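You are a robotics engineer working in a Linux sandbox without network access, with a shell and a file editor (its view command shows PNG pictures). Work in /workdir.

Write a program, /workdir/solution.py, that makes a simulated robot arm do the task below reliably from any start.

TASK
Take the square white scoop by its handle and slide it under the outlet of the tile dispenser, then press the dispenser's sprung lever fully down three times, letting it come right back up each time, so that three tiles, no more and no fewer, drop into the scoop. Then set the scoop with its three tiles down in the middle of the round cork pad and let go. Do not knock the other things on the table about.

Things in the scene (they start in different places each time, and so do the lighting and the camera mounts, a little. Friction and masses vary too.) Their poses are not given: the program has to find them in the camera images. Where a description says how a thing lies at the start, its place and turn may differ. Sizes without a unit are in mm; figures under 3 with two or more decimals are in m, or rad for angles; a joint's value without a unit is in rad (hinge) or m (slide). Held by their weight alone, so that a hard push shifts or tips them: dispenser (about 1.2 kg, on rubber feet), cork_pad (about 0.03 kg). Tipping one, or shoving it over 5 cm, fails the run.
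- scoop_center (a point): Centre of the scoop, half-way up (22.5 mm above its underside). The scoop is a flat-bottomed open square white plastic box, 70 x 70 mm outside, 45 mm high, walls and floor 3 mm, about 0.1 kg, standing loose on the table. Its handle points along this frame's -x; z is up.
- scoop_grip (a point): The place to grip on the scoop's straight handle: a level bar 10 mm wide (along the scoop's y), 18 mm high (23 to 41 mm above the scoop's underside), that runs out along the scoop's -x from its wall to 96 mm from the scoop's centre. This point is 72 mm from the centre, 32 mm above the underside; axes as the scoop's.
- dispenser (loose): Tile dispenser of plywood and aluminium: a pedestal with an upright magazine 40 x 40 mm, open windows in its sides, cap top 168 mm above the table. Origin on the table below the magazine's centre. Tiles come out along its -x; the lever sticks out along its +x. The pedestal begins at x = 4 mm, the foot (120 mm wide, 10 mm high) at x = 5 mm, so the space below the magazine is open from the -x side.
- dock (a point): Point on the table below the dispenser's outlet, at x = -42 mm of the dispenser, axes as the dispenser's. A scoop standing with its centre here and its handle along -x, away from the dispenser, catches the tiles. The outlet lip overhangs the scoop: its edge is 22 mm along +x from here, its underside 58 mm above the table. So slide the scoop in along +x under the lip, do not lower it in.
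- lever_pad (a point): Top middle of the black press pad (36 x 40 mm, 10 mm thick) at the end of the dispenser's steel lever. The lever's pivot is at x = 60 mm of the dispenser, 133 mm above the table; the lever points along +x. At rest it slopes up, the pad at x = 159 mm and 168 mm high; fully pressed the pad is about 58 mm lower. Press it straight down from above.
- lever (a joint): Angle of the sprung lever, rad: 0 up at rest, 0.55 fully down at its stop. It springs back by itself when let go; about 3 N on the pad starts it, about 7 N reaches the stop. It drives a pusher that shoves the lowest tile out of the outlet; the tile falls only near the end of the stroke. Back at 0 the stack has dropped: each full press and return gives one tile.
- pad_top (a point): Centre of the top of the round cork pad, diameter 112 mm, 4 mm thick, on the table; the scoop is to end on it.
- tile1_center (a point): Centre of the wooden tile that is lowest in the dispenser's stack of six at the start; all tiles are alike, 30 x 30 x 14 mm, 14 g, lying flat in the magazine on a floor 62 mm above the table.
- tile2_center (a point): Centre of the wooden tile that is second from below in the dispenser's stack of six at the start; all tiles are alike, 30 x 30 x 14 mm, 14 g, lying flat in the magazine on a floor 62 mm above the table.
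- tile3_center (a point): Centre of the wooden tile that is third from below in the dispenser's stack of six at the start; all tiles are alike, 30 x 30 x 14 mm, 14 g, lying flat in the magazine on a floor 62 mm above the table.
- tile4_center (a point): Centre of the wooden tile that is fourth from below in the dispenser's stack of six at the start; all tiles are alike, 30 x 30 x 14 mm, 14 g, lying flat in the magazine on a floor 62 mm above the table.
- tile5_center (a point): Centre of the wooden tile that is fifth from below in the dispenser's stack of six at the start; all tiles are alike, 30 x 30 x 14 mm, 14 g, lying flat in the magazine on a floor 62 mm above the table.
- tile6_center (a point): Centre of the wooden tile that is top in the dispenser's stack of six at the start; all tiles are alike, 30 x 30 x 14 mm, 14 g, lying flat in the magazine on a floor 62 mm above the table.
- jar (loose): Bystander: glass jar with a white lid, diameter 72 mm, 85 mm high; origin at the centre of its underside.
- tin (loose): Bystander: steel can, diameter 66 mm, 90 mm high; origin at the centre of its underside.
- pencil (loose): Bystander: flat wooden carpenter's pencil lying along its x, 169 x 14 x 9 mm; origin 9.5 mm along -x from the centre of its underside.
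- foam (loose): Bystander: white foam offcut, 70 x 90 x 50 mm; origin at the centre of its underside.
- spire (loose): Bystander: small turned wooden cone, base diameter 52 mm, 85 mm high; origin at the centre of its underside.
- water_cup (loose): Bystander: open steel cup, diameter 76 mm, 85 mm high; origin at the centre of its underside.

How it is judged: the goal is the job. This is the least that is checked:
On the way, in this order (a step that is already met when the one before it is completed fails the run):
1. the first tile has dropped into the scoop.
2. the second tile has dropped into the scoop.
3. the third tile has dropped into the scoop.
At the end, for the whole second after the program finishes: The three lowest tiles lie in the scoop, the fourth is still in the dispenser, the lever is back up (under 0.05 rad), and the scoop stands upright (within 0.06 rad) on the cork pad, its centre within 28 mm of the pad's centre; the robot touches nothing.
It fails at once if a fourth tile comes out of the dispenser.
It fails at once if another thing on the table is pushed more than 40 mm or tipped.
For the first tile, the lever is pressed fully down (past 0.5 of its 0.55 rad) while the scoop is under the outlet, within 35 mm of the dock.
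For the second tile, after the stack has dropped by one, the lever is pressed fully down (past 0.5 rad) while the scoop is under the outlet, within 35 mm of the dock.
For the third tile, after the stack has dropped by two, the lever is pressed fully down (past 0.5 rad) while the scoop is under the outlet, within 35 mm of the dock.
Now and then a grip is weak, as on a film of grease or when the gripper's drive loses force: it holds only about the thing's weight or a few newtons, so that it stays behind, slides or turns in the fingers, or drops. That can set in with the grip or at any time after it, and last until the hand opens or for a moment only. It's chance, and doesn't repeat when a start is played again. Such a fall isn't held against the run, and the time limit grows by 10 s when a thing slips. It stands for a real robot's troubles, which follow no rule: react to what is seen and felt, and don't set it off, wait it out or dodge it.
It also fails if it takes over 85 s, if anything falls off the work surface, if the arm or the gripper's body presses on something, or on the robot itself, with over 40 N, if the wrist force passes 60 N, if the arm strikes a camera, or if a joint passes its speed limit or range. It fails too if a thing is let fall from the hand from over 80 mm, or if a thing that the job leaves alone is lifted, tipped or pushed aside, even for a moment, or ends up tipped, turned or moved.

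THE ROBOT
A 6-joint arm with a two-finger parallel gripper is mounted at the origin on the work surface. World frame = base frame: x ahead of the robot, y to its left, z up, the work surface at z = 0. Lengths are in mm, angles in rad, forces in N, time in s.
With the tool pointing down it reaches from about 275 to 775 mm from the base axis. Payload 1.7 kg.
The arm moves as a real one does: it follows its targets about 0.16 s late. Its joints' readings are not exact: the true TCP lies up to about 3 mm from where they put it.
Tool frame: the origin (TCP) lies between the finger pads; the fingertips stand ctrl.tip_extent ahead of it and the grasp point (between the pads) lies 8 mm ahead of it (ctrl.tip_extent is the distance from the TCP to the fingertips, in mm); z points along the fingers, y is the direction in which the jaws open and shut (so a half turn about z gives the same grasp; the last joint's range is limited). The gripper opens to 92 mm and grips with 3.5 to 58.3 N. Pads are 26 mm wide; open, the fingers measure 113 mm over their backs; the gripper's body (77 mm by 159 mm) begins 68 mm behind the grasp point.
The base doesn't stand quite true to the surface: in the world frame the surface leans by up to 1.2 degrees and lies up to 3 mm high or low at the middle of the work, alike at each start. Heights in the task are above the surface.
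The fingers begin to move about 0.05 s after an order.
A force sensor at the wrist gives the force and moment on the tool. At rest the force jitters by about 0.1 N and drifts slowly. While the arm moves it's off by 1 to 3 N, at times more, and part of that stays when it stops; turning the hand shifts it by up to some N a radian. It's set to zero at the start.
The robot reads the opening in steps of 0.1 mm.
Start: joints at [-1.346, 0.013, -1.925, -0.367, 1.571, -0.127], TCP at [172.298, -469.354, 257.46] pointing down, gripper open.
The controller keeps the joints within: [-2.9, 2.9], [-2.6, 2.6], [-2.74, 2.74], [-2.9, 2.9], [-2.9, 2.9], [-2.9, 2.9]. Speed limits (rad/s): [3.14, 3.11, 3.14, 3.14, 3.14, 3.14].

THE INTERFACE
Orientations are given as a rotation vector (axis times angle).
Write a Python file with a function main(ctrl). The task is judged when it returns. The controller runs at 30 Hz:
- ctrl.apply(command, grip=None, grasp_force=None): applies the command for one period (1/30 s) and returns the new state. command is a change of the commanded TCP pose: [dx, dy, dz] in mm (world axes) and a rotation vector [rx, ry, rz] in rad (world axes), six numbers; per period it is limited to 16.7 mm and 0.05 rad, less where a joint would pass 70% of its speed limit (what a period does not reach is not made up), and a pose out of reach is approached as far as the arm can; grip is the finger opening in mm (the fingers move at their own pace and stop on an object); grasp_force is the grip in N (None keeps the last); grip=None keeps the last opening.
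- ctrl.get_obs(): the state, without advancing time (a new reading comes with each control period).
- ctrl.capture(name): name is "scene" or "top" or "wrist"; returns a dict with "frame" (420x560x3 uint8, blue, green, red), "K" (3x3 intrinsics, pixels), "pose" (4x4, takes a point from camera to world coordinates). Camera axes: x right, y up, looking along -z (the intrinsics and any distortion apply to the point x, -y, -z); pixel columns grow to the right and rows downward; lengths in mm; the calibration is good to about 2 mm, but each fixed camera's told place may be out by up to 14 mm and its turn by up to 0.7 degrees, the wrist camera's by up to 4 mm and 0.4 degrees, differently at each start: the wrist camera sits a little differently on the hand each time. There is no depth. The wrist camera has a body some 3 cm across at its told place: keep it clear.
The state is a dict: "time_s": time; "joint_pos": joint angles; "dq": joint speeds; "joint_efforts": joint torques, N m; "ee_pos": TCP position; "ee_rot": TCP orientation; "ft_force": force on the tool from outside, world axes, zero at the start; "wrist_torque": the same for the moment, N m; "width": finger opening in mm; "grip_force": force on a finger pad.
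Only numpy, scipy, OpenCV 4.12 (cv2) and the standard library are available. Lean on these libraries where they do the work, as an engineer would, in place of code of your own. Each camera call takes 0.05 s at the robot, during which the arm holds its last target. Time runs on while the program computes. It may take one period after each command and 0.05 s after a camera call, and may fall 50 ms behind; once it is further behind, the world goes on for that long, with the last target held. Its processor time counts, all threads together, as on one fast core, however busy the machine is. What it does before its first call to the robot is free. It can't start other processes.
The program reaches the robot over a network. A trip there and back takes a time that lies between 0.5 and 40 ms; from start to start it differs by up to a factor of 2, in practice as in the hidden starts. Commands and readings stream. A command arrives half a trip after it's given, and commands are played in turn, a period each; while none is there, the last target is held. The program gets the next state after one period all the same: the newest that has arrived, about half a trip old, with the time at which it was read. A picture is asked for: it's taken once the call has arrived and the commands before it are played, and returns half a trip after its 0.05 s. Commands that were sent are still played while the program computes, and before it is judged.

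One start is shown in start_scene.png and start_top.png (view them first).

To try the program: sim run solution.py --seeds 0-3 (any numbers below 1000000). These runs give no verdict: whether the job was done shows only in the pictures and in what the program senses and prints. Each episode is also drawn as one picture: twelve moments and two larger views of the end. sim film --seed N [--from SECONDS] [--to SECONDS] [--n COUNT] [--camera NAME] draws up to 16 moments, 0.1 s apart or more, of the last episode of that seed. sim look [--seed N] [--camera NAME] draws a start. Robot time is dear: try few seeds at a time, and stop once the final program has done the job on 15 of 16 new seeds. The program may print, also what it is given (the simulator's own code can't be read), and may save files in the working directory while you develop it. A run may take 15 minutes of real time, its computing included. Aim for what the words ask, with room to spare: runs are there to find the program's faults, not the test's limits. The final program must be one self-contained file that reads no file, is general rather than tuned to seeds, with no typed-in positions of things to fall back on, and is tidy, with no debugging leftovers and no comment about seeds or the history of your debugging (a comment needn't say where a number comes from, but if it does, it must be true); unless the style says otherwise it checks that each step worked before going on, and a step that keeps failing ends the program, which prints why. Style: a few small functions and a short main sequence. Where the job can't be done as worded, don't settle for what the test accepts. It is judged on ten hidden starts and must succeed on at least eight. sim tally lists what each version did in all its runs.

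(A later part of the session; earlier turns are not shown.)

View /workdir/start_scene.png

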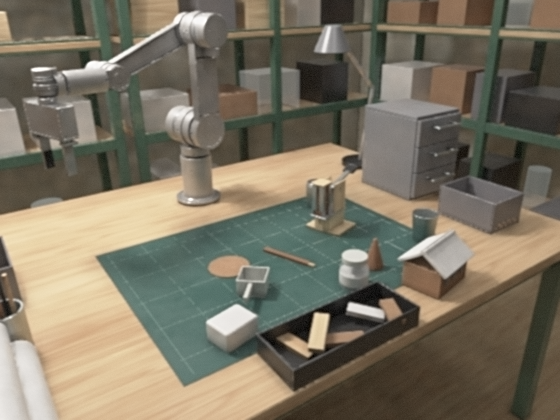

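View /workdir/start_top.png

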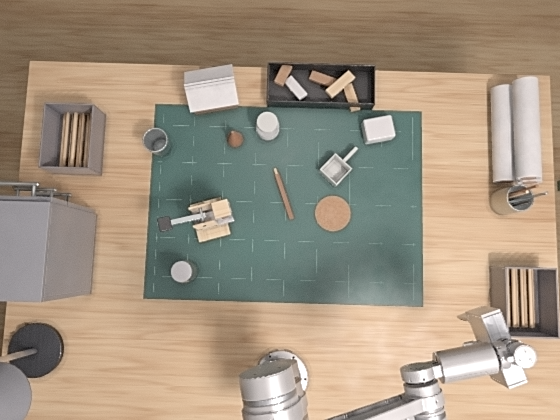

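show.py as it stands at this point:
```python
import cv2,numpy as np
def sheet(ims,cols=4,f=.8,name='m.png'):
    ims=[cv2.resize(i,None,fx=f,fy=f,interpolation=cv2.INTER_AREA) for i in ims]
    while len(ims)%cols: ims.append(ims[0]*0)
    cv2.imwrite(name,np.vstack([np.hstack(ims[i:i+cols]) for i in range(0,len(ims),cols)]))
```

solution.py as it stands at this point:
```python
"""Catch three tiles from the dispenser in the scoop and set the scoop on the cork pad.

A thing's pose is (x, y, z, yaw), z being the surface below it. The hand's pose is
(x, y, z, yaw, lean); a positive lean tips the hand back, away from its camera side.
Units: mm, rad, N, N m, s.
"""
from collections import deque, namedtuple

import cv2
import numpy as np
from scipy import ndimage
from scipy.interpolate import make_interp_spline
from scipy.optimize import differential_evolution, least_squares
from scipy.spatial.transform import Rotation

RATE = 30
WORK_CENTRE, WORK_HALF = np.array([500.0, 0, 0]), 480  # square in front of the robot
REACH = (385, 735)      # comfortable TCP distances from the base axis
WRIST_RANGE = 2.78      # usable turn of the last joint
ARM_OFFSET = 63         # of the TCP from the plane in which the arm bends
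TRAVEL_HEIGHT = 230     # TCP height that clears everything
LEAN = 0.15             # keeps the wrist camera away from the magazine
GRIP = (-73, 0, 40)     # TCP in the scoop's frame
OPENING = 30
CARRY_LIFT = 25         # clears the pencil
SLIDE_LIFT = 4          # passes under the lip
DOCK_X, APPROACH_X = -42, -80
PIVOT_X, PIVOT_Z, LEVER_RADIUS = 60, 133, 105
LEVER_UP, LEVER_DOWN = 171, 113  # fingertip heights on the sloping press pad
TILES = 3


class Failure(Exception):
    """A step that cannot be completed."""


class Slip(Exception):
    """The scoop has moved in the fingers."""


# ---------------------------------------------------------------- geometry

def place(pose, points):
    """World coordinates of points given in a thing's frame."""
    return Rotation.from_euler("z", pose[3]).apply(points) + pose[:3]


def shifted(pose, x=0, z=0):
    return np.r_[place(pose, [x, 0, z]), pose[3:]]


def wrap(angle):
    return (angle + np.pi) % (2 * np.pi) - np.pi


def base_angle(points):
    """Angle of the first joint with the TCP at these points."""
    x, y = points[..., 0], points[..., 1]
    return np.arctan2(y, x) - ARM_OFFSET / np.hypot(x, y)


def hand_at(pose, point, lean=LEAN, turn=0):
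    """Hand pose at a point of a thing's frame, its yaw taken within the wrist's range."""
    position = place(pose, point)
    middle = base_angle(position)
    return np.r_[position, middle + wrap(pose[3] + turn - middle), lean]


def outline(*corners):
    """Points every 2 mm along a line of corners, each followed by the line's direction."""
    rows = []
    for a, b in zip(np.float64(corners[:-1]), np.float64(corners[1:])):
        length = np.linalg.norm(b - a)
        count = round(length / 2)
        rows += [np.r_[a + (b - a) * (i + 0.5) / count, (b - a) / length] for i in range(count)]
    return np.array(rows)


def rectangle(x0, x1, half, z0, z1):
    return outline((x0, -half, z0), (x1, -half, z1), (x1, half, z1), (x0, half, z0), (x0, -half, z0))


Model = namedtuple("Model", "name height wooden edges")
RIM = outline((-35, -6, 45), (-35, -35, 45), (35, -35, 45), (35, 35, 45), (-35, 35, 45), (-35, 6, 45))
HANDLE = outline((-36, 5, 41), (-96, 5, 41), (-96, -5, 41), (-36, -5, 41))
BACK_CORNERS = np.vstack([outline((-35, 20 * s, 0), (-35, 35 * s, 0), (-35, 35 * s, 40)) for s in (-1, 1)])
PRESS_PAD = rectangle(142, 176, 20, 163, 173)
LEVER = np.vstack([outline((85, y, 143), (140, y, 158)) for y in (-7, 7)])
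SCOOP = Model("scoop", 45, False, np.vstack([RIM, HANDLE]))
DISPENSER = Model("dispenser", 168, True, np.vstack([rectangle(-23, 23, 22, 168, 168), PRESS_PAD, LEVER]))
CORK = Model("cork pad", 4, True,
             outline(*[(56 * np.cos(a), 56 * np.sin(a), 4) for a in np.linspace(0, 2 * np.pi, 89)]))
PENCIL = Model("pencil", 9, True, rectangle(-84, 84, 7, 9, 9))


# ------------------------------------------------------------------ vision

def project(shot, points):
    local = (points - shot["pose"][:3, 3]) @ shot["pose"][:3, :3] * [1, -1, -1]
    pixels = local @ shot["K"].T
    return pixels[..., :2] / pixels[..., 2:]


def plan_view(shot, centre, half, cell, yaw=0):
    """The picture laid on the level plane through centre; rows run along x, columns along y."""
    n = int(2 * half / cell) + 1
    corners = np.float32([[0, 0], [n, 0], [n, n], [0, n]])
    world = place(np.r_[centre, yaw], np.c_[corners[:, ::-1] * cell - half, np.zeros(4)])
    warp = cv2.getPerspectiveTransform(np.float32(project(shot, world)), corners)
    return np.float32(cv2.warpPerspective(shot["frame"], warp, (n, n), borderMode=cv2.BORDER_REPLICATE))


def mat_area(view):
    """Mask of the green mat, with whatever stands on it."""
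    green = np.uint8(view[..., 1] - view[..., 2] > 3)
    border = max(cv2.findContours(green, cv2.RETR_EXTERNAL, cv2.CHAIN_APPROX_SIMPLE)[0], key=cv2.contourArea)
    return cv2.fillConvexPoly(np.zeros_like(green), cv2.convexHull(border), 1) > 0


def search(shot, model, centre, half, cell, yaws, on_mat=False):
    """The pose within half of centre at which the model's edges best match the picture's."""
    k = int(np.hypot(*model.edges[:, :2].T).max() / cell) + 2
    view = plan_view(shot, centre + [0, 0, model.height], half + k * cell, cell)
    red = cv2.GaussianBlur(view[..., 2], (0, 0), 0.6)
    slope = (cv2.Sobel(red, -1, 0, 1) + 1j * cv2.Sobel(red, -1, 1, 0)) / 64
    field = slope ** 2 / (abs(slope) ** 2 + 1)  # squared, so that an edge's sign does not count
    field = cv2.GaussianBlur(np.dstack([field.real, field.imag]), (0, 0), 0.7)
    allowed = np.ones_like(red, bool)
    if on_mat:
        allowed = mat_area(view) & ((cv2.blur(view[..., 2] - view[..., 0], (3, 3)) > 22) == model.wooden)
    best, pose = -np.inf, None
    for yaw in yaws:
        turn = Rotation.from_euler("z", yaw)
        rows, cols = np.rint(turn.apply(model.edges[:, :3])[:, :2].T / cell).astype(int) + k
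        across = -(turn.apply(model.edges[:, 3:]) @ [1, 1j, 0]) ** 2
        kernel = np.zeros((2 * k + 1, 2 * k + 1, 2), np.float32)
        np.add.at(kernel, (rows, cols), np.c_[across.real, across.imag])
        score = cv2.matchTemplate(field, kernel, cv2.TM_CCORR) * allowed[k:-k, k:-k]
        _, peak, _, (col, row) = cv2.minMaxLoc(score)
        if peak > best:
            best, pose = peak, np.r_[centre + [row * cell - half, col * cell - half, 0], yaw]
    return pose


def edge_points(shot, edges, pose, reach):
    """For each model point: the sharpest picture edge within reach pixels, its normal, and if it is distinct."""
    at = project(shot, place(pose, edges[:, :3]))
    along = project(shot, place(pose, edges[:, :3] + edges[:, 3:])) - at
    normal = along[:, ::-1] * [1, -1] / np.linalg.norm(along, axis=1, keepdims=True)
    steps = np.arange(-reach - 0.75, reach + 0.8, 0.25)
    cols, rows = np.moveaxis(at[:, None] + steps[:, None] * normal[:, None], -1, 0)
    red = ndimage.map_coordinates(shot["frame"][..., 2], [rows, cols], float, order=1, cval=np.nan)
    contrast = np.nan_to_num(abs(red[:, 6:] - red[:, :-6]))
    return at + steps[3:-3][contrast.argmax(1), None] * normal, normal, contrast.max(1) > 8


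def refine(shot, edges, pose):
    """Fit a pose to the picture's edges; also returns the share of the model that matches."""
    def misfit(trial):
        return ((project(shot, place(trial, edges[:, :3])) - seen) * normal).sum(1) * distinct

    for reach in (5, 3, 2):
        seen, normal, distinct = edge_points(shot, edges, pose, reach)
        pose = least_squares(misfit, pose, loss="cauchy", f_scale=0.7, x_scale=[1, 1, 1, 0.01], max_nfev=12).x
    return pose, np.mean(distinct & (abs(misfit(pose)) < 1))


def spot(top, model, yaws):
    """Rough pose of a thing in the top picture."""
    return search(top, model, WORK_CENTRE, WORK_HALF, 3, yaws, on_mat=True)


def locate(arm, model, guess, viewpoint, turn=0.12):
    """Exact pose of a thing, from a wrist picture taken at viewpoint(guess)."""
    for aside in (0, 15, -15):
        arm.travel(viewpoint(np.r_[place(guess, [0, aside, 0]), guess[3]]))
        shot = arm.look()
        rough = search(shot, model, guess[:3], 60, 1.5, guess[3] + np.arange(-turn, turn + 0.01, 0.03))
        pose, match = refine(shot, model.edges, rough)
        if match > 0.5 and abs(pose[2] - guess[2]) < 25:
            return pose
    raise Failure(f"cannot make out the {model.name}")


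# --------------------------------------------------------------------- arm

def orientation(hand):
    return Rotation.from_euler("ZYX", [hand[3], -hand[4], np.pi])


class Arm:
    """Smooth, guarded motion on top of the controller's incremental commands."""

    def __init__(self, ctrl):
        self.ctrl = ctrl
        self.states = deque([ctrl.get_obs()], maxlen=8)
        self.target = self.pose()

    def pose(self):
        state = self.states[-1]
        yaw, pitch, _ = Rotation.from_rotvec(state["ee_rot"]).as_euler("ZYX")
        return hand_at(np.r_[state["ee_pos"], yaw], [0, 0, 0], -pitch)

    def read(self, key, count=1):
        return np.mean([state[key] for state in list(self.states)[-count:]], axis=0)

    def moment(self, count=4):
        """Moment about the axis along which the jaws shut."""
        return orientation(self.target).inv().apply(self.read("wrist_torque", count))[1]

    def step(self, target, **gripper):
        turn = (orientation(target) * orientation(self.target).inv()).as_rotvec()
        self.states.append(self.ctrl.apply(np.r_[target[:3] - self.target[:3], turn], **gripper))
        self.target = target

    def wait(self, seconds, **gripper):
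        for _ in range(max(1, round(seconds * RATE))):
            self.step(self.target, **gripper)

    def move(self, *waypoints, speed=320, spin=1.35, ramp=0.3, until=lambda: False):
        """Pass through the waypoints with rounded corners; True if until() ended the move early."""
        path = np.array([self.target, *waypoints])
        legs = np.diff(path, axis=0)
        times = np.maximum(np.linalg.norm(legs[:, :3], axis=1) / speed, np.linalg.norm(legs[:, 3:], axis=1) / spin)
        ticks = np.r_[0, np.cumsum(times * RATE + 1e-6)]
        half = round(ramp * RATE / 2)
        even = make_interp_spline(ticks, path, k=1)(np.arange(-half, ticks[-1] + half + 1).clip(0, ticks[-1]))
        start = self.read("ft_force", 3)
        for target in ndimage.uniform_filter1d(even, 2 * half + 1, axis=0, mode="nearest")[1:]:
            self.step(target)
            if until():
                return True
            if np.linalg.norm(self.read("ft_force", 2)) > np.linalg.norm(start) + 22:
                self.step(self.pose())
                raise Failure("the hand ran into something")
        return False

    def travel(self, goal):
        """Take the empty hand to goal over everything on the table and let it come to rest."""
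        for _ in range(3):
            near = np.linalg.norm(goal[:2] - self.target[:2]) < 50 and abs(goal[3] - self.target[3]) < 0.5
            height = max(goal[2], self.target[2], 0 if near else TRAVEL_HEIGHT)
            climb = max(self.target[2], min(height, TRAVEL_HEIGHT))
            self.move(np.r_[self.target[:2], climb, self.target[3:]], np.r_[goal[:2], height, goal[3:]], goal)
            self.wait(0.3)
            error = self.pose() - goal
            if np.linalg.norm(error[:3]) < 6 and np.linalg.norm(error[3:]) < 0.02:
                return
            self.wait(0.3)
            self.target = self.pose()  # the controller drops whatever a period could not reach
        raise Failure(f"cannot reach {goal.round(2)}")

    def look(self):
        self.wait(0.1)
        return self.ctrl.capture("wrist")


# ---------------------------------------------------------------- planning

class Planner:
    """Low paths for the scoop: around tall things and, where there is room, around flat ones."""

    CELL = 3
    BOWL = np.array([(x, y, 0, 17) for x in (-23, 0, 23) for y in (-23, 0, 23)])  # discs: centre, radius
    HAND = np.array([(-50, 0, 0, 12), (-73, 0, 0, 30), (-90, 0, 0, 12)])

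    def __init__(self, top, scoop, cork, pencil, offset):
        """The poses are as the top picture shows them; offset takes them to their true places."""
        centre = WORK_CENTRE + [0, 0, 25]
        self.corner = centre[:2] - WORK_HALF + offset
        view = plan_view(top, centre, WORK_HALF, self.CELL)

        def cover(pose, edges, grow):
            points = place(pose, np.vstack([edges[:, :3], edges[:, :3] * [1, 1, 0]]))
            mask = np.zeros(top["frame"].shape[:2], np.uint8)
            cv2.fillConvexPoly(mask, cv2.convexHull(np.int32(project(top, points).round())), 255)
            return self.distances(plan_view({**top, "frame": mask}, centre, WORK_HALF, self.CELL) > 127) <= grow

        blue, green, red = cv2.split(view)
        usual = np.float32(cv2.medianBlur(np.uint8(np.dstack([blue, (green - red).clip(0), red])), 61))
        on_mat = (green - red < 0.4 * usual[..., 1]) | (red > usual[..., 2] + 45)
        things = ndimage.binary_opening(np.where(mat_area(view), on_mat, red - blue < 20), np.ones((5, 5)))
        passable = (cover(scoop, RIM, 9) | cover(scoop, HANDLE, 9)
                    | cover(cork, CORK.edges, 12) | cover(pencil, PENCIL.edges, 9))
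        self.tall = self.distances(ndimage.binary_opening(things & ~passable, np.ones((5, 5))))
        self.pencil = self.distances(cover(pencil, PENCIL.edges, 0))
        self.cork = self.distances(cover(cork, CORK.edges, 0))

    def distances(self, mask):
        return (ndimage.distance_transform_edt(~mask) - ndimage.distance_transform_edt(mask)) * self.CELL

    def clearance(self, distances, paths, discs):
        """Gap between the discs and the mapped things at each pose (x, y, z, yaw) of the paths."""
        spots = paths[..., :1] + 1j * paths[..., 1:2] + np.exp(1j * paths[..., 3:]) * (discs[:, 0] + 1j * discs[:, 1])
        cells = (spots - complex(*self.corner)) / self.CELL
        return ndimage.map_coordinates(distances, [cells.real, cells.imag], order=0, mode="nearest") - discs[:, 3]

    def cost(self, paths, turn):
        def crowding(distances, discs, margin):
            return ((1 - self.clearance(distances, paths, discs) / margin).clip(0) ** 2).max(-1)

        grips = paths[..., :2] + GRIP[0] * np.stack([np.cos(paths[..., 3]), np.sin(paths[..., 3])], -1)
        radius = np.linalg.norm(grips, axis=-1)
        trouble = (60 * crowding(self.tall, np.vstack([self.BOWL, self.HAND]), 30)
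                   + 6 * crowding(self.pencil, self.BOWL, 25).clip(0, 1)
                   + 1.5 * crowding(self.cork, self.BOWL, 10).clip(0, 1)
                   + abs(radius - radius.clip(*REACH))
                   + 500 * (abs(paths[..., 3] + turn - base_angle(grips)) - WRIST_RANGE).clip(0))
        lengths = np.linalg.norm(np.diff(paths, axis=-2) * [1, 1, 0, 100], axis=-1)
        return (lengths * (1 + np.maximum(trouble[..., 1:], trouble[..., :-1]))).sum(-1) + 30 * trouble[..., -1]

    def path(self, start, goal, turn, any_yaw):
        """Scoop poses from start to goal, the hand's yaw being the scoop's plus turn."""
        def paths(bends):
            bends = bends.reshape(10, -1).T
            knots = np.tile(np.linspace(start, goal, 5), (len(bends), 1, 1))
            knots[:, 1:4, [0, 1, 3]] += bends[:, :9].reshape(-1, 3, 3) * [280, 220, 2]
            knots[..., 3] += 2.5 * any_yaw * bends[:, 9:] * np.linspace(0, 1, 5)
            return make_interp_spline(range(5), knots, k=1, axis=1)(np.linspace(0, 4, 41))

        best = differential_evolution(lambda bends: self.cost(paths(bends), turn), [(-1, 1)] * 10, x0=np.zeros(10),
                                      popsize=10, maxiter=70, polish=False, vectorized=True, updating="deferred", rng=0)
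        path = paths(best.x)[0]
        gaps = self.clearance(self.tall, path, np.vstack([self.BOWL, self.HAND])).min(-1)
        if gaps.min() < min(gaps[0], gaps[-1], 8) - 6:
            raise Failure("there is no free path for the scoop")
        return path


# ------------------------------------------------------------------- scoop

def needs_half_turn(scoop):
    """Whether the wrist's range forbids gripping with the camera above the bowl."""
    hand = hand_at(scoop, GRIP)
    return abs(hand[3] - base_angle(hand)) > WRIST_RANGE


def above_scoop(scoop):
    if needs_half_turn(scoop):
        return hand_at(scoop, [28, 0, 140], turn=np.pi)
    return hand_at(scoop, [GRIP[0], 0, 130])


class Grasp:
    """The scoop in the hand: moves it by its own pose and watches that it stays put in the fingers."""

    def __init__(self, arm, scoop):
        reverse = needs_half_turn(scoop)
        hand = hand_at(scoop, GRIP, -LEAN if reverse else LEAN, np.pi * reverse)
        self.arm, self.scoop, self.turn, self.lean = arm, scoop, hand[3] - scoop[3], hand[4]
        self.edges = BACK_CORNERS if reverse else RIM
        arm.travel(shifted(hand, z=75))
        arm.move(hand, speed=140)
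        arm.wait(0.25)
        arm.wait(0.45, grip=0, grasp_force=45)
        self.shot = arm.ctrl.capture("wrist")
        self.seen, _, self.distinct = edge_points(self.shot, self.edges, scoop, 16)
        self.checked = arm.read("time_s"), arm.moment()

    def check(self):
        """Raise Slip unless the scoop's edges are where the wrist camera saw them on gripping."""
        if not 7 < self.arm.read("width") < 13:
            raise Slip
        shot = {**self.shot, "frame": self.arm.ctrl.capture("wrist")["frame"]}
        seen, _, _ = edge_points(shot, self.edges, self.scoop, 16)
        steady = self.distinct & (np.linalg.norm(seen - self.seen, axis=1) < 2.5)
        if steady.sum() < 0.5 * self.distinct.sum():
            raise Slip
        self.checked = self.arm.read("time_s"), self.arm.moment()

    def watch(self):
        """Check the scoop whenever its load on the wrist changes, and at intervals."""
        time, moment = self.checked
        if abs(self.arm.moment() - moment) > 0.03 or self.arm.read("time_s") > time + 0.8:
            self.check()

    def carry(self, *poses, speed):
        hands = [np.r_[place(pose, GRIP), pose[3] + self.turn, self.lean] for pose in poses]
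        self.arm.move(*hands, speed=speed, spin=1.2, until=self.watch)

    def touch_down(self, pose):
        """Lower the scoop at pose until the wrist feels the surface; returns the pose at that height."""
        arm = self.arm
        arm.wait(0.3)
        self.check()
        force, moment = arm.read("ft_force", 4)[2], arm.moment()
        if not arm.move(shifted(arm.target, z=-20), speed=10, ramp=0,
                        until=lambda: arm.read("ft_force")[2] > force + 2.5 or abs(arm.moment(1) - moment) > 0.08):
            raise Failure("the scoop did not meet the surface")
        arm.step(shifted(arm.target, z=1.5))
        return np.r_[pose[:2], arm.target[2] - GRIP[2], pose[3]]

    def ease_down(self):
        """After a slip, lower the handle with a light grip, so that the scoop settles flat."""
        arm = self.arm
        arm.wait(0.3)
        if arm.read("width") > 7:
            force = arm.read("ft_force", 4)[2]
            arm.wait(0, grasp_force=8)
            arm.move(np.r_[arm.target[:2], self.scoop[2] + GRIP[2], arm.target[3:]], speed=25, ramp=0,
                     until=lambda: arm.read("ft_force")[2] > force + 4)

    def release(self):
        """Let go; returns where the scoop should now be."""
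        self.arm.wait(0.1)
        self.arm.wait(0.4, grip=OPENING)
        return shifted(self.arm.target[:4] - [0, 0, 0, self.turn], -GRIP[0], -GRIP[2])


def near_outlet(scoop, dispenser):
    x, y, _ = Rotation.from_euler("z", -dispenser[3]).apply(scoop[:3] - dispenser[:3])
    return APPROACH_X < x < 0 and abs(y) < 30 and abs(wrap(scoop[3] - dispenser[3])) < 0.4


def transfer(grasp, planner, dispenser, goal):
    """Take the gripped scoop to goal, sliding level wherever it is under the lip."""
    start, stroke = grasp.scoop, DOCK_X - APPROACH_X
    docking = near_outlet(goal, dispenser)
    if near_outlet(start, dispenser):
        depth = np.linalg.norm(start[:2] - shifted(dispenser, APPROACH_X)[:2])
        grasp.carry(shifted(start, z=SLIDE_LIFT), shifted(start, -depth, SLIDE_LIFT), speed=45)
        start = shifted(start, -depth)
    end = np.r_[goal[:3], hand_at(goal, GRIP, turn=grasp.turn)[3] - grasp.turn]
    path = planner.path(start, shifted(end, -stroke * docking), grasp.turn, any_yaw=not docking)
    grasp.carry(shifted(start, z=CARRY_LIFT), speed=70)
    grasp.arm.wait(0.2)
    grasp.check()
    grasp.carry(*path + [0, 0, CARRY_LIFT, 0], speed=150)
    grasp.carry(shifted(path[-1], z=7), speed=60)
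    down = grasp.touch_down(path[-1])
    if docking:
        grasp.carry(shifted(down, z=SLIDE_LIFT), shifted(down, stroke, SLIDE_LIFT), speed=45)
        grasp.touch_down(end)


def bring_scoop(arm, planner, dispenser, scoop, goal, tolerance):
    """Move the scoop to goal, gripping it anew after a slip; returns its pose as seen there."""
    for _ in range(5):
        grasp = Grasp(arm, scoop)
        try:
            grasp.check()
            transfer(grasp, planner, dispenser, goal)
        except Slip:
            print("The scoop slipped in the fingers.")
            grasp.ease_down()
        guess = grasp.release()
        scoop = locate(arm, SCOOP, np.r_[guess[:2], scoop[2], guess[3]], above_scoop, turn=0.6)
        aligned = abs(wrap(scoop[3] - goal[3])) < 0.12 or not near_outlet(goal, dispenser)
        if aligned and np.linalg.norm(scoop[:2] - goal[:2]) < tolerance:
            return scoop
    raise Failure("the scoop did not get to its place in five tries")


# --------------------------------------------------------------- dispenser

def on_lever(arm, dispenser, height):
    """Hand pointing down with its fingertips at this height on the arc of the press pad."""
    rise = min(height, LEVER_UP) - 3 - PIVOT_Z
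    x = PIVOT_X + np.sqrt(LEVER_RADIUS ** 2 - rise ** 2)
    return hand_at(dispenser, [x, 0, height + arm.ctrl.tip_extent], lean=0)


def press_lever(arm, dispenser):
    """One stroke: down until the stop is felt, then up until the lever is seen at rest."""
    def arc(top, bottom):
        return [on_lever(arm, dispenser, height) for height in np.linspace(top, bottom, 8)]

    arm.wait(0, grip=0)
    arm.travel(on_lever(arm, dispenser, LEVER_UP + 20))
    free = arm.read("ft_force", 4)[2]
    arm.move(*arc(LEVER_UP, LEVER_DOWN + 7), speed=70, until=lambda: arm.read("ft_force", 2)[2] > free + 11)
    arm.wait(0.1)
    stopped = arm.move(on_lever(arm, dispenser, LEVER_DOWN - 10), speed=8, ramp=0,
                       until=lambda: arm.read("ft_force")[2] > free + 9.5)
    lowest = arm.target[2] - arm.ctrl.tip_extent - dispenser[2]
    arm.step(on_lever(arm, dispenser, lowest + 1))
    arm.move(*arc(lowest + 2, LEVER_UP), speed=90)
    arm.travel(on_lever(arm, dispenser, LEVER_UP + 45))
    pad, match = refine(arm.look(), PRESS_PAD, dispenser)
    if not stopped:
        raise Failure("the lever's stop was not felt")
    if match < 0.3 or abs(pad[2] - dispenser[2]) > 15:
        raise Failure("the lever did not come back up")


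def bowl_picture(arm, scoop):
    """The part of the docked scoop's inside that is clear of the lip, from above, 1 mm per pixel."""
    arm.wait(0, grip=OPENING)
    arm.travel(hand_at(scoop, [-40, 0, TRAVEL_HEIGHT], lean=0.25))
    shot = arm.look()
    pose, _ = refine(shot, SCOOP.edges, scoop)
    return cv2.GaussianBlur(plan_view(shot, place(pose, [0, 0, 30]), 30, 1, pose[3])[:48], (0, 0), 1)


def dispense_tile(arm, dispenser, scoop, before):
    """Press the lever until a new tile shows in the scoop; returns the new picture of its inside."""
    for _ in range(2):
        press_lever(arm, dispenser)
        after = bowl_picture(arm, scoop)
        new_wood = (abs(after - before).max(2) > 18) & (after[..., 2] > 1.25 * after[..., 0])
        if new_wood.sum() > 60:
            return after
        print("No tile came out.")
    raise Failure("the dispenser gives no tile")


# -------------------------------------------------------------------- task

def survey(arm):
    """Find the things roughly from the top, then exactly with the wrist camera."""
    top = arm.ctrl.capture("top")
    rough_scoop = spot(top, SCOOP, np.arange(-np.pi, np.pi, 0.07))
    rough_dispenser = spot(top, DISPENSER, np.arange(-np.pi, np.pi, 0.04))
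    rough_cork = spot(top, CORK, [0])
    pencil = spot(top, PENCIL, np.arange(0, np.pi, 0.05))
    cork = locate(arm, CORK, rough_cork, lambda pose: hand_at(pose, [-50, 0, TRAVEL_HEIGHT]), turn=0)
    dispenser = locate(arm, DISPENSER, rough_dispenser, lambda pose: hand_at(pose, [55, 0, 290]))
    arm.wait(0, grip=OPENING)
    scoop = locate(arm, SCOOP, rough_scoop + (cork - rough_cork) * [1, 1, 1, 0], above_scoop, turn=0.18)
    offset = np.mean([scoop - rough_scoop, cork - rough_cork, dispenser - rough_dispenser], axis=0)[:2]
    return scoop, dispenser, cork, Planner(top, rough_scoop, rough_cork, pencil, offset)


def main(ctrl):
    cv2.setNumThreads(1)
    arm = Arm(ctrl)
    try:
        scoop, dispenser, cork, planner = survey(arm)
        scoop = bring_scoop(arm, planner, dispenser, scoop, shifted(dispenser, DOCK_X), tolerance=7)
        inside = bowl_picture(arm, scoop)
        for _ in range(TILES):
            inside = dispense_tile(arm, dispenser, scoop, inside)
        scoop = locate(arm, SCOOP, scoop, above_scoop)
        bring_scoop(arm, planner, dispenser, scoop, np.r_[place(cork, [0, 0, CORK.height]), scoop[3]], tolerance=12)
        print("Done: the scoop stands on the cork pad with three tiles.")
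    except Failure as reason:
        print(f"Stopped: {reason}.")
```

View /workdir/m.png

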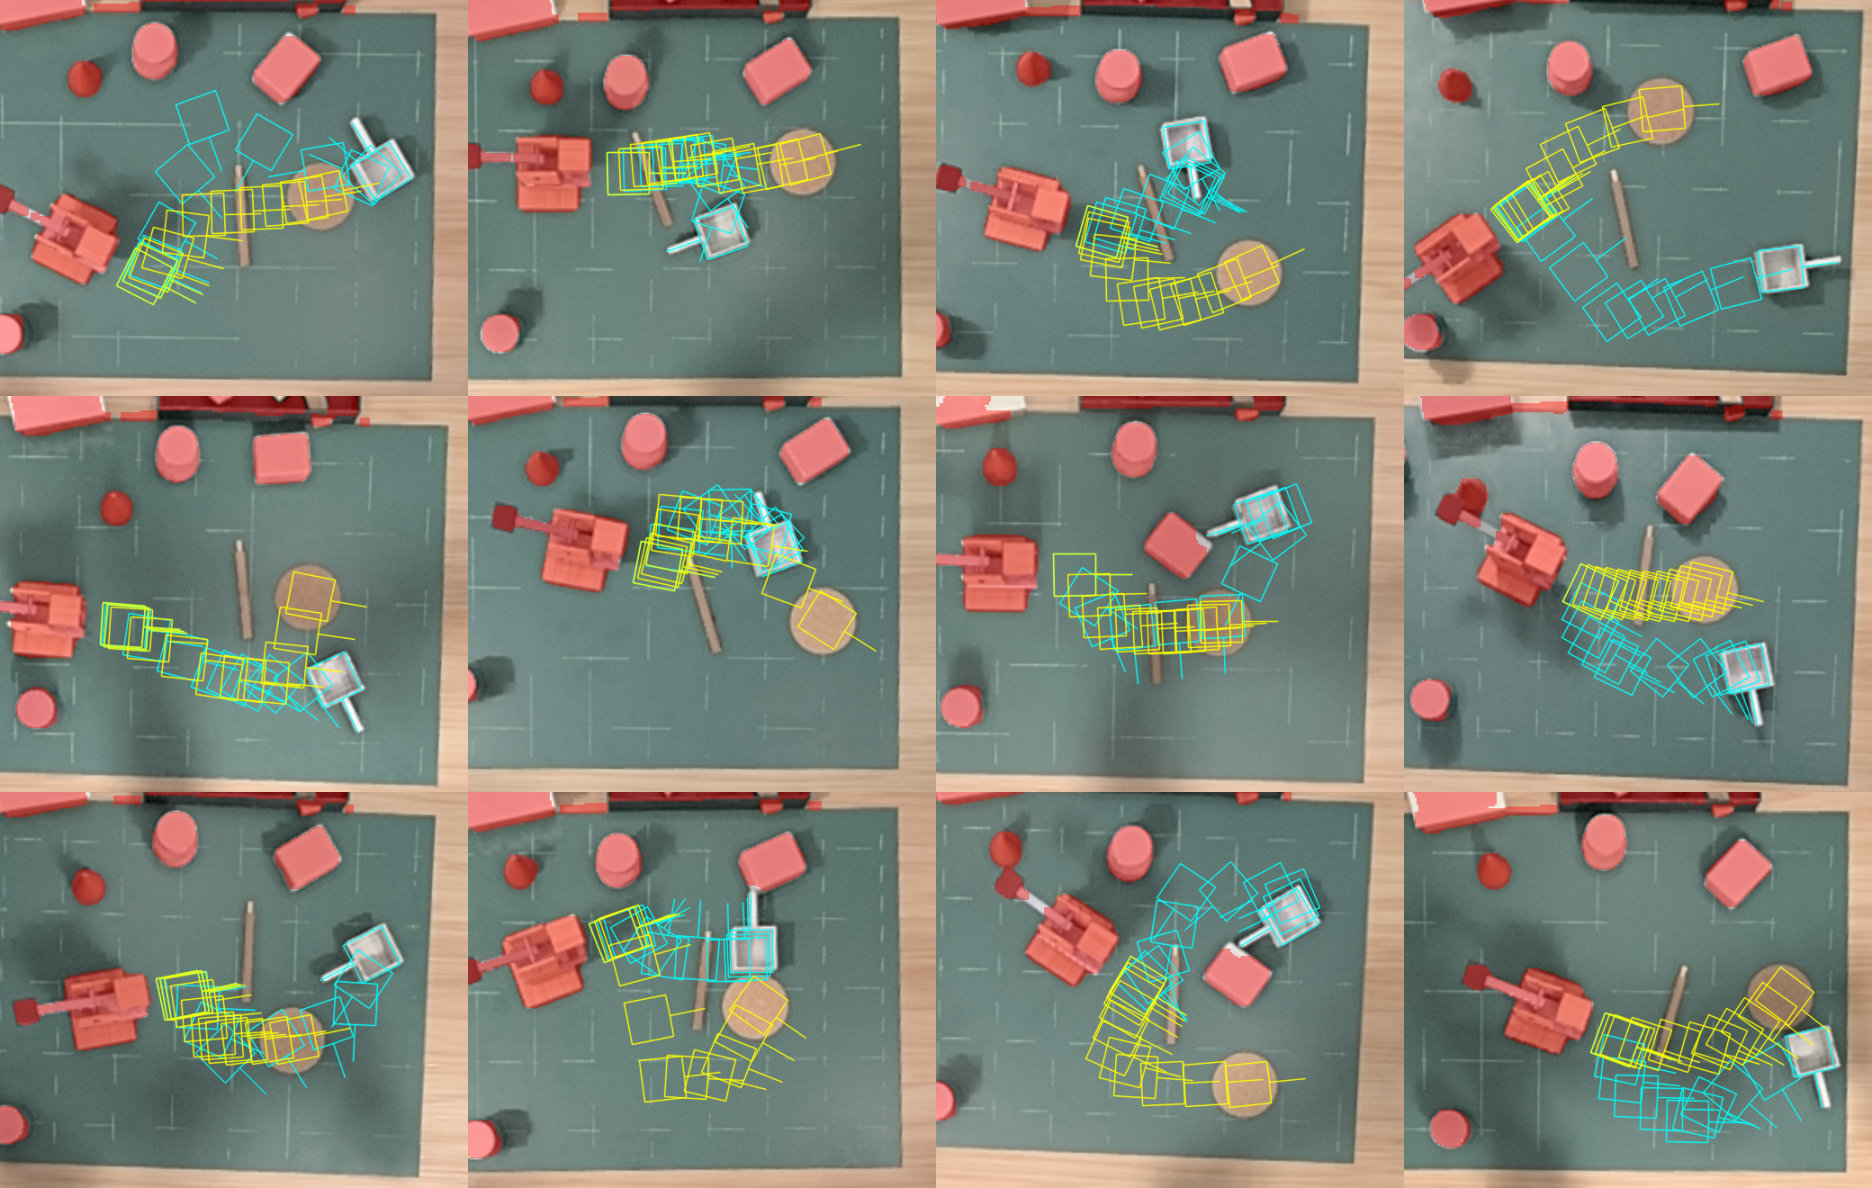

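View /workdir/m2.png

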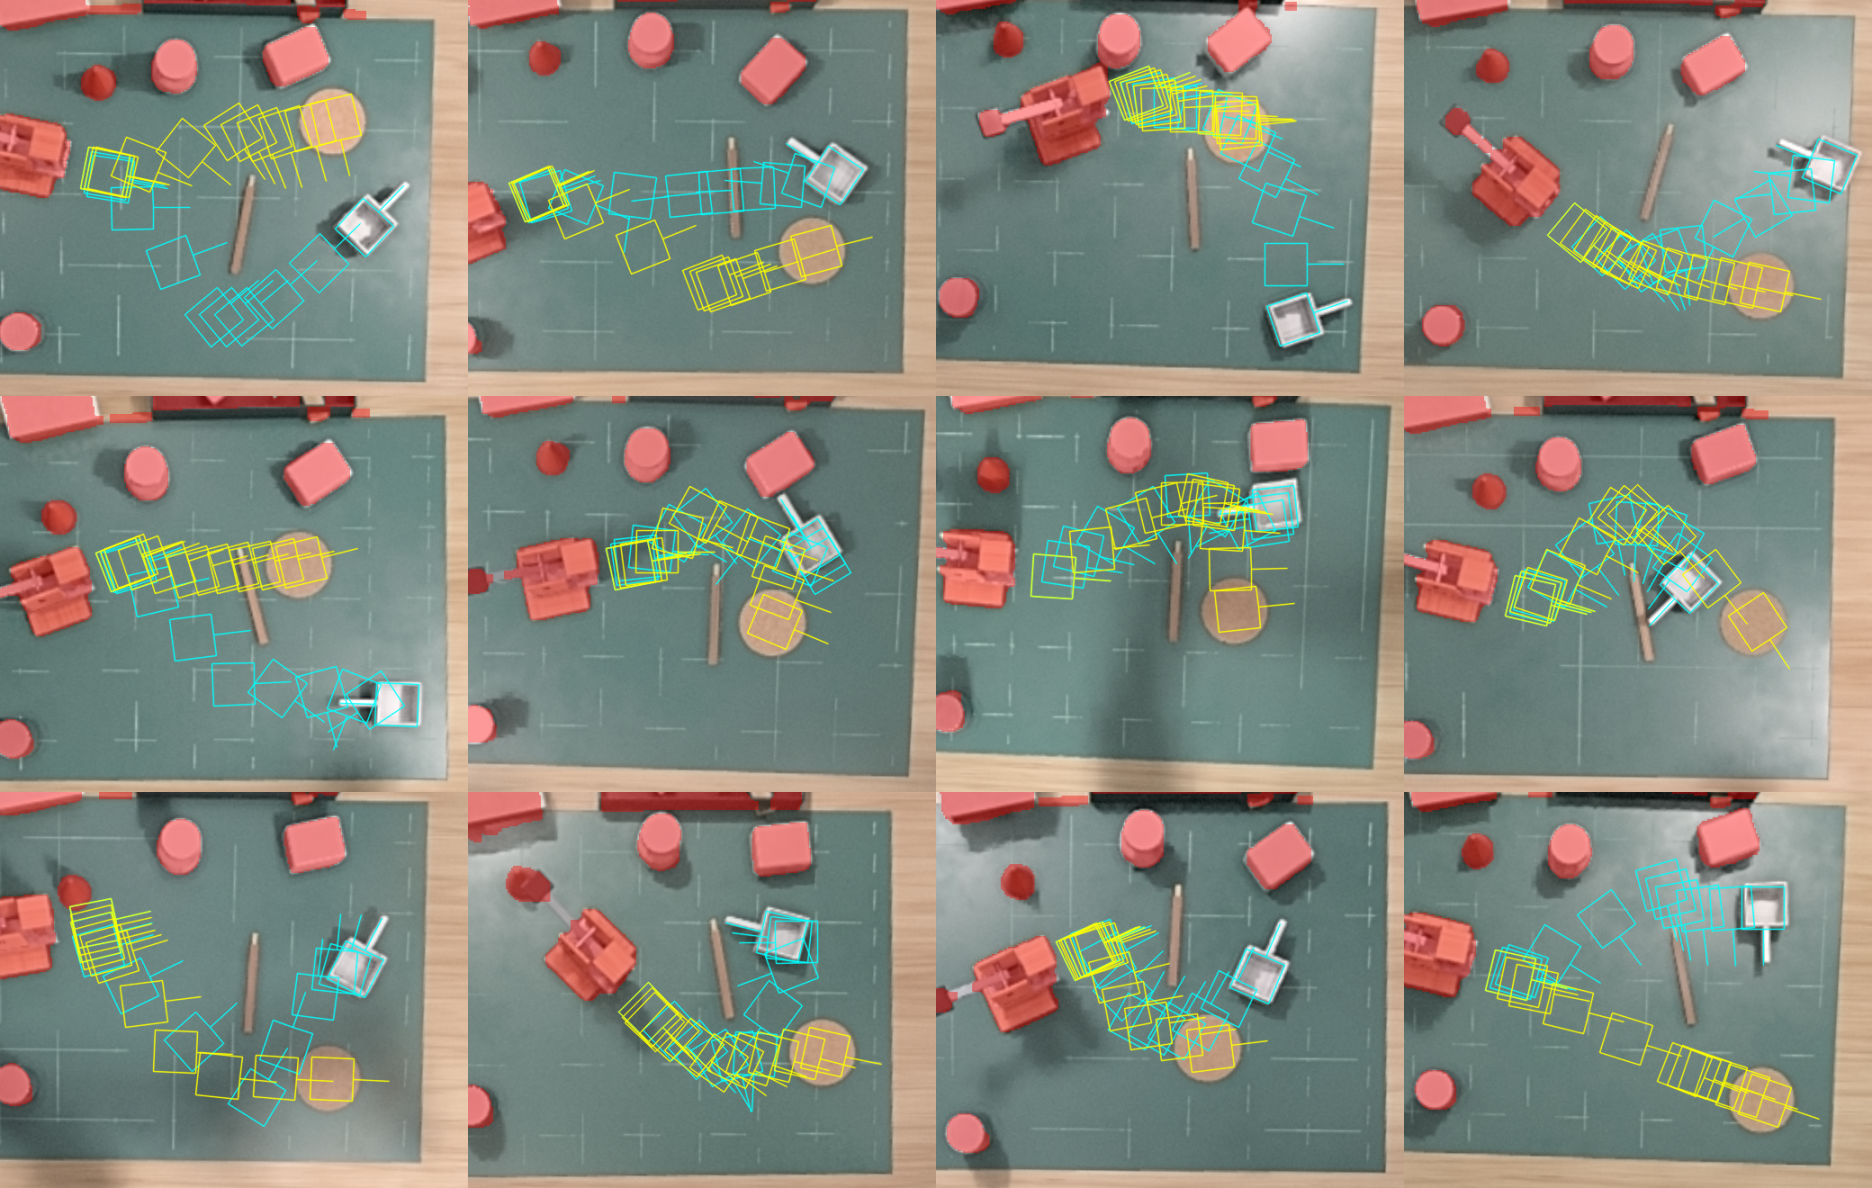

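```bash
cd /workdir; python3 - <<'E'
s=open('solution.py').read()
def rep(a,b):
    global s
    assert s.count(a)==1,a
    s=s.replace(a,b)
rep("DOCK_X, APPROACH_X = -42, -80","DIP = 0.2               # nose-down pitch that lifts the scoop's heel over a pencil behind the dock\nDOCK_X, APPROACH_X = -42, -74")
rep('''    def carry(self, *poses, speed):
        hands = [np.r_[place(pose, GRIP), pose[3] + self.turn, self.lean] for pose in poses]
''','''    def carry(self, *poses, speed, dip=0):
        """Move the scoop through the poses, pitched nose-down by dip about the front of its rim."""
        front = np.array([35, 0, SCOOP.height])
        grip = front + Rotation.from_euler("y", dip).apply(GRIP - front)
        lean = self.lean - dip * np.sign(self.lean)
        hands = [np.r_[place(pose, grip), pose[3] + self.turn, lean] for pose in poses]
''')
a=s.index('    start, stroke = grasp.scoop');b=s.index('def bring_scoop')
s=s[:a]+'''    start, stroke = grasp.scoop, DOCK_X - APPROACH_X
    approach = shifted(dispenser, APPROACH_X)
    dip = DIP * (planner.clearance(planner.pencil, approach, planner.BOWL).min() < 3)
    docking = near_outlet(goal, dispenser)
    if near_outlet(start, dispenser):
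        depth = np.linalg.norm(start[:2] - approach[:2])
        grasp.carry(shifted(start, z=SLIDE_LIFT), shifted(start, -depth, SLIDE_LIFT), speed=45, dip=dip)
        start = shifted(start, -depth)
    grasp.carry(shifted(start, z=CARRY_LIFT), speed=70)
    end = np.r_[goal[:3], hand_at(goal, GRIP, turn=grasp.turn)[3] - grasp.turn]
    path = planner.path(start, shifted(end, -stroke * docking), grasp.turn, any_yaw=not docking)
    grasp.arm.wait(0.1)
    grasp.check()
    grasp.carry(*path + [0, 0, CARRY_LIFT, 0], speed=150)
    grasp.carry(shifted(path[-1], z=7), speed=60, dip=dip * docking)
    down = shifted(path[-1], z=7 - grasp.touch_down())
    if docking:
        grasp.carry(shifted(down, z=SLIDE_LIFT), shifted(down, stroke, SLIDE_LIFT), speed=45, dip=dip)
        if dip:
            grasp.carry(shifted(down, stroke, SLIDE_LIFT), speed=45)
        grasp.touch_down()


'''+s[b:]
rep('''    def touch_down(self, pose):
        """Lower the scoop at pose until the wrist feels the surface; returns the pose at that height."""''','''    def touch_down(self):
        """Lower the scoop until the wrist feels the surface; returns how far that was."""''')
rep('force, moment = arm.read("ft_force", 4)[2], arm.moment()','height, force, moment = arm.target[2], arm.read("ft_force", 4)[2], arm.moment()')
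rep("return np.r_[pose[:2], arm.target[2] - GRIP[2], pose[3]]","return height - arm.target[2]")
rep("+ 6 * crowding","+ 12 * crowding")
open('solution.py','w').write(s)
E
cat > hooks.py <<'E'

import pickle as _pk
_L=[];_S=[];_tag=[''];_C=[None]
class _Ctrl:
    def __init__(s,c): s.c=c; s.tip_extent=c.tip_extent; s.t=0
    def get_obs(s): return s.c.get_obs()
    def apply(s,cmd,**k):
        k=_tamper(s,k); o=s.c.apply(cmd,**k); s.t=o['time_s']; _L.append((_tag[-1],o)); return o
    def capture(s,n):
        r=s.c.capture(n); _S.append((_tag[-1],r,s.t)); return r
def _tamper(s,k): return k
def _wrap(o,n,show=None):
    f=o[n] if isinstance(o,dict) else getattr(o,n)
    def g(*a,**k):
        _tag.append(n)
        try:
            r=f(*a,**k)
            if show: print('%.1f'%_C[0].t,n,show(a,r))
            return r
        finally: _tag.pop()
    o.__setitem__(n,g) if isinstance(o,dict) else setattr(o,n,g)
_G=globals()
_wrap(_G,'refine',lambda a,r:f'{_tag[-2]} {r[0]} {r[1]:.2f}')
for _n in('locate','press_lever','bowl_picture'): _wrap(_G,_n)
_wrap(Grasp,'__init__',lambda a,r:f'turn {a[0].turn:.2f}')
_wrap(Grasp,'touch_down',lambda a,r:round(r,1))
_wrap(Grasp,'ease_down',lambda a,r:'')
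for _n in('check','carry','release'): _wrap(Grasp,_n)
_wrap(Planner,'path',lambda a,r:(_X.append((a[0].tall,a[0].pencil,a[0].corner,r)),'')[1])
_X=[]
_main=main
def main(ctrl):
    np.set_printoptions(precision=2,suppress=True); _C[0]=_Ctrl(ctrl)
    try: _main(_C[0])
    finally:
        n='d/r%d.pkl'%(abs(_S[0][1]['pose'][0,3])*1000%10000); print(n,_C[0].t); _pk.dump((_L,_S,_X),open(n,'wb'))
E
cat > go.sh <<'E'
cat solution.py hooks.py $2 > dev.py; sim run dev.py --seeds $1
E
cat > v.py <<'E'
import sys,pickle
from show import *
L,S,X=pickle.load(open(f'd/r{sys.argv[1]}.pkl','rb'))
t0,t1,st=(list(map(float,sys.argv[2:5]))+[0,999,1][len(sys.argv)-2:])
ims=[cv2.putText(s['frame'].copy(),f'{n} {t:.1f}',(5,25),0,.8,(0,255,255),2) for i,(n,s,t) in enumerate(S) if t0<=t<=t1 and (n!='check' or i%st==0)]
sheet(ims,6,.55)
E
sh go.sh 0-1; sh go.sh 20
```

```text
seed 0: ran (67.29 s, 4.57 s of it while the program computed)
  peaks (forces smoothed over 0.04 s; joint_speed as a share of its limit): {'wrist_N': 13.33, 'joint_speed': 0.51}
  printed:
    5.7 refine locate [ 527.57 -240.06    3.98    0.  ] 0.99
    7.8 refine locate [429.14 126.33   1.89   1.12] 0.72
    11.8 refine locate [ 572.1  -332.45   10.04   -2.6 ] 0.94
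    14.1 __init__ turn 0.00
    15.1 path 
    24.5 touch_down 5.2
    27.1 touch_down 4.2
    28.6 refine locate [411.14  87.94   2.44   1.13] 0.76
    29.8 refine bowl_picture [410.69  87.74   3.88   1.12] 0.91
    35.9 refine press_lever [429.34 124.88  -4.39   1.13] 0.74
    37.5 refine bowl_picture [410.46  87.43   2.93   1.13] 0.90
    43.6 refine press_lever [429.02 124.44  -4.78   1.14] 0.78
    45.1 refine bowl_picture [410.3   87.31   0.12   1.13] 0.93
    51.3 refine press_lever [428.53 124.09  -4.84   1.15] 0.79
    52.8 refine bowl_picture [410.46  87.51   2.13   1.13] 0.78
    54.0 refine locate [411.29  88.05   2.75   1.13] 0.77
    56.3 __init__ turn -0.00
    58.3 path 
    64.4 touch_down 1.8
    65.8 refine locate [ 529.03 -239.09    1.2     1.85] 0.80
    Done: the scoop stands on the cork pad with three tiles.
    d/r1741.pkl 65.8
seed 1: ran (64.87 s, 4.35 s of it while the program computed)
  peaks (forces smoothed over 0.04 s; joint_speed as a share of its limit): {'wrist_N': 13.15, 'joint_speed': 0.43}
  printed:
    5.8 refine locate [ 588.92 -260.29    5.02    0.03] 1.00
    7.9 refine locate [570.76 119.77   3.6    1.56] 0.64
    11.3 refine locate [ 472.93 -116.24    5.43   -1.21] 0.96
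    13.6 __init__ turn 0.00
    14.6 path 
    20.6 touch_down 6.5
    24.0 touch_down 1.5
    25.4 refine locate [568.05  78.55   4.36   1.56] 0.78
    26.7 refine bowl_picture [567.58  77.44   1.21   1.56] 0.86
    33.0 refine press_lever [570.45 118.99  -3.6    1.57] 0.66
    34.5 refine bowl_picture [567.71  77.2    0.08   1.56] 0.94
    40.8 refine press_lever [571.15 118.77  -3.22   1.58] 0.76
    42.3 refine bowl_picture [567.77  76.53   2.14   1.56] 0.80
    48.6 refine press_lever [570.57 118.46  -3.49   1.58] 0.79
    50.1 refine bowl_picture [567.76  76.52   2.28   1.56] 0.79
    51.3 refine locate [568.05  78.66   4.4    1.56] 0.68
    53.6 __init__ turn -0.00
    57.0 path 
    61.8 touch_down 3.5
    63.3 refine locate [ 587.37 -259.97    1.77    1.39] 0.80
    Done: the scoop stands on the cork pad with three tiles.
    d/r4172.pkl 63.275
seed 0 drawn, picture: /workdir/pics/film_4_0.png
seed 1 drawn, picture: /workdir/pics/film_4_1.png
2 run
seed 20: ran (69.08 s, 4.17 s of it while the program computed)
  peaks (forces smoothed over 0.04 s; joint_speed as a share of its limit): {'wrist_N': 12.78, 'joint_speed': 0.67}
  printed:
    5.1 refine locate [ 363.15 -265.92    2.26    0.01] 0.99
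    7.8 refine locate [607.53 220.69   3.92   1.74] 0.75
    10.8 refine locate [ 550.82 -303.98    9.81    2.65] 0.88
    14.0 __init__ turn -3.14
    15.0 path 
    21.8 touch_down 4.5
    24.4 touch_down 5.2
    28.8 refine locate [612.52 175.45   5.38   1.75] 0.85
    30.0 refine bowl_picture [612.36 174.64   5.34   1.74] 0.86
    36.6 refine press_lever [607.61 220.34  -3.59   1.75] 0.59
    38.1 refine bowl_picture [612.42 174.54   6.46   1.74] 0.82
    44.7 refine press_lever [606.49 219.84  -4.06   1.75] 0.57
    46.3 refine bowl_picture [612.4  174.75   6.92   1.75] 0.82
    52.9 refine press_lever [607.24 220.    -3.68   1.76] 0.63
    54.5 refine bowl_picture [612.43 174.59   6.65   1.74] 0.82
    55.6 refine locate [612.5  175.43   4.62   1.75] 0.76
    57.9 __init__ turn 0.00
    59.8 path 
    66.2 touch_down 3.5
    67.6 refine locate [ 359.25 -265.84    9.69    1.48] 0.94
    Done: the scoop stands on the cork pad with three tiles.
    d/r730.pkl 67.5917
seed 20 drawn, picture: /workdir/pics/film_5_20.png
1 run
```

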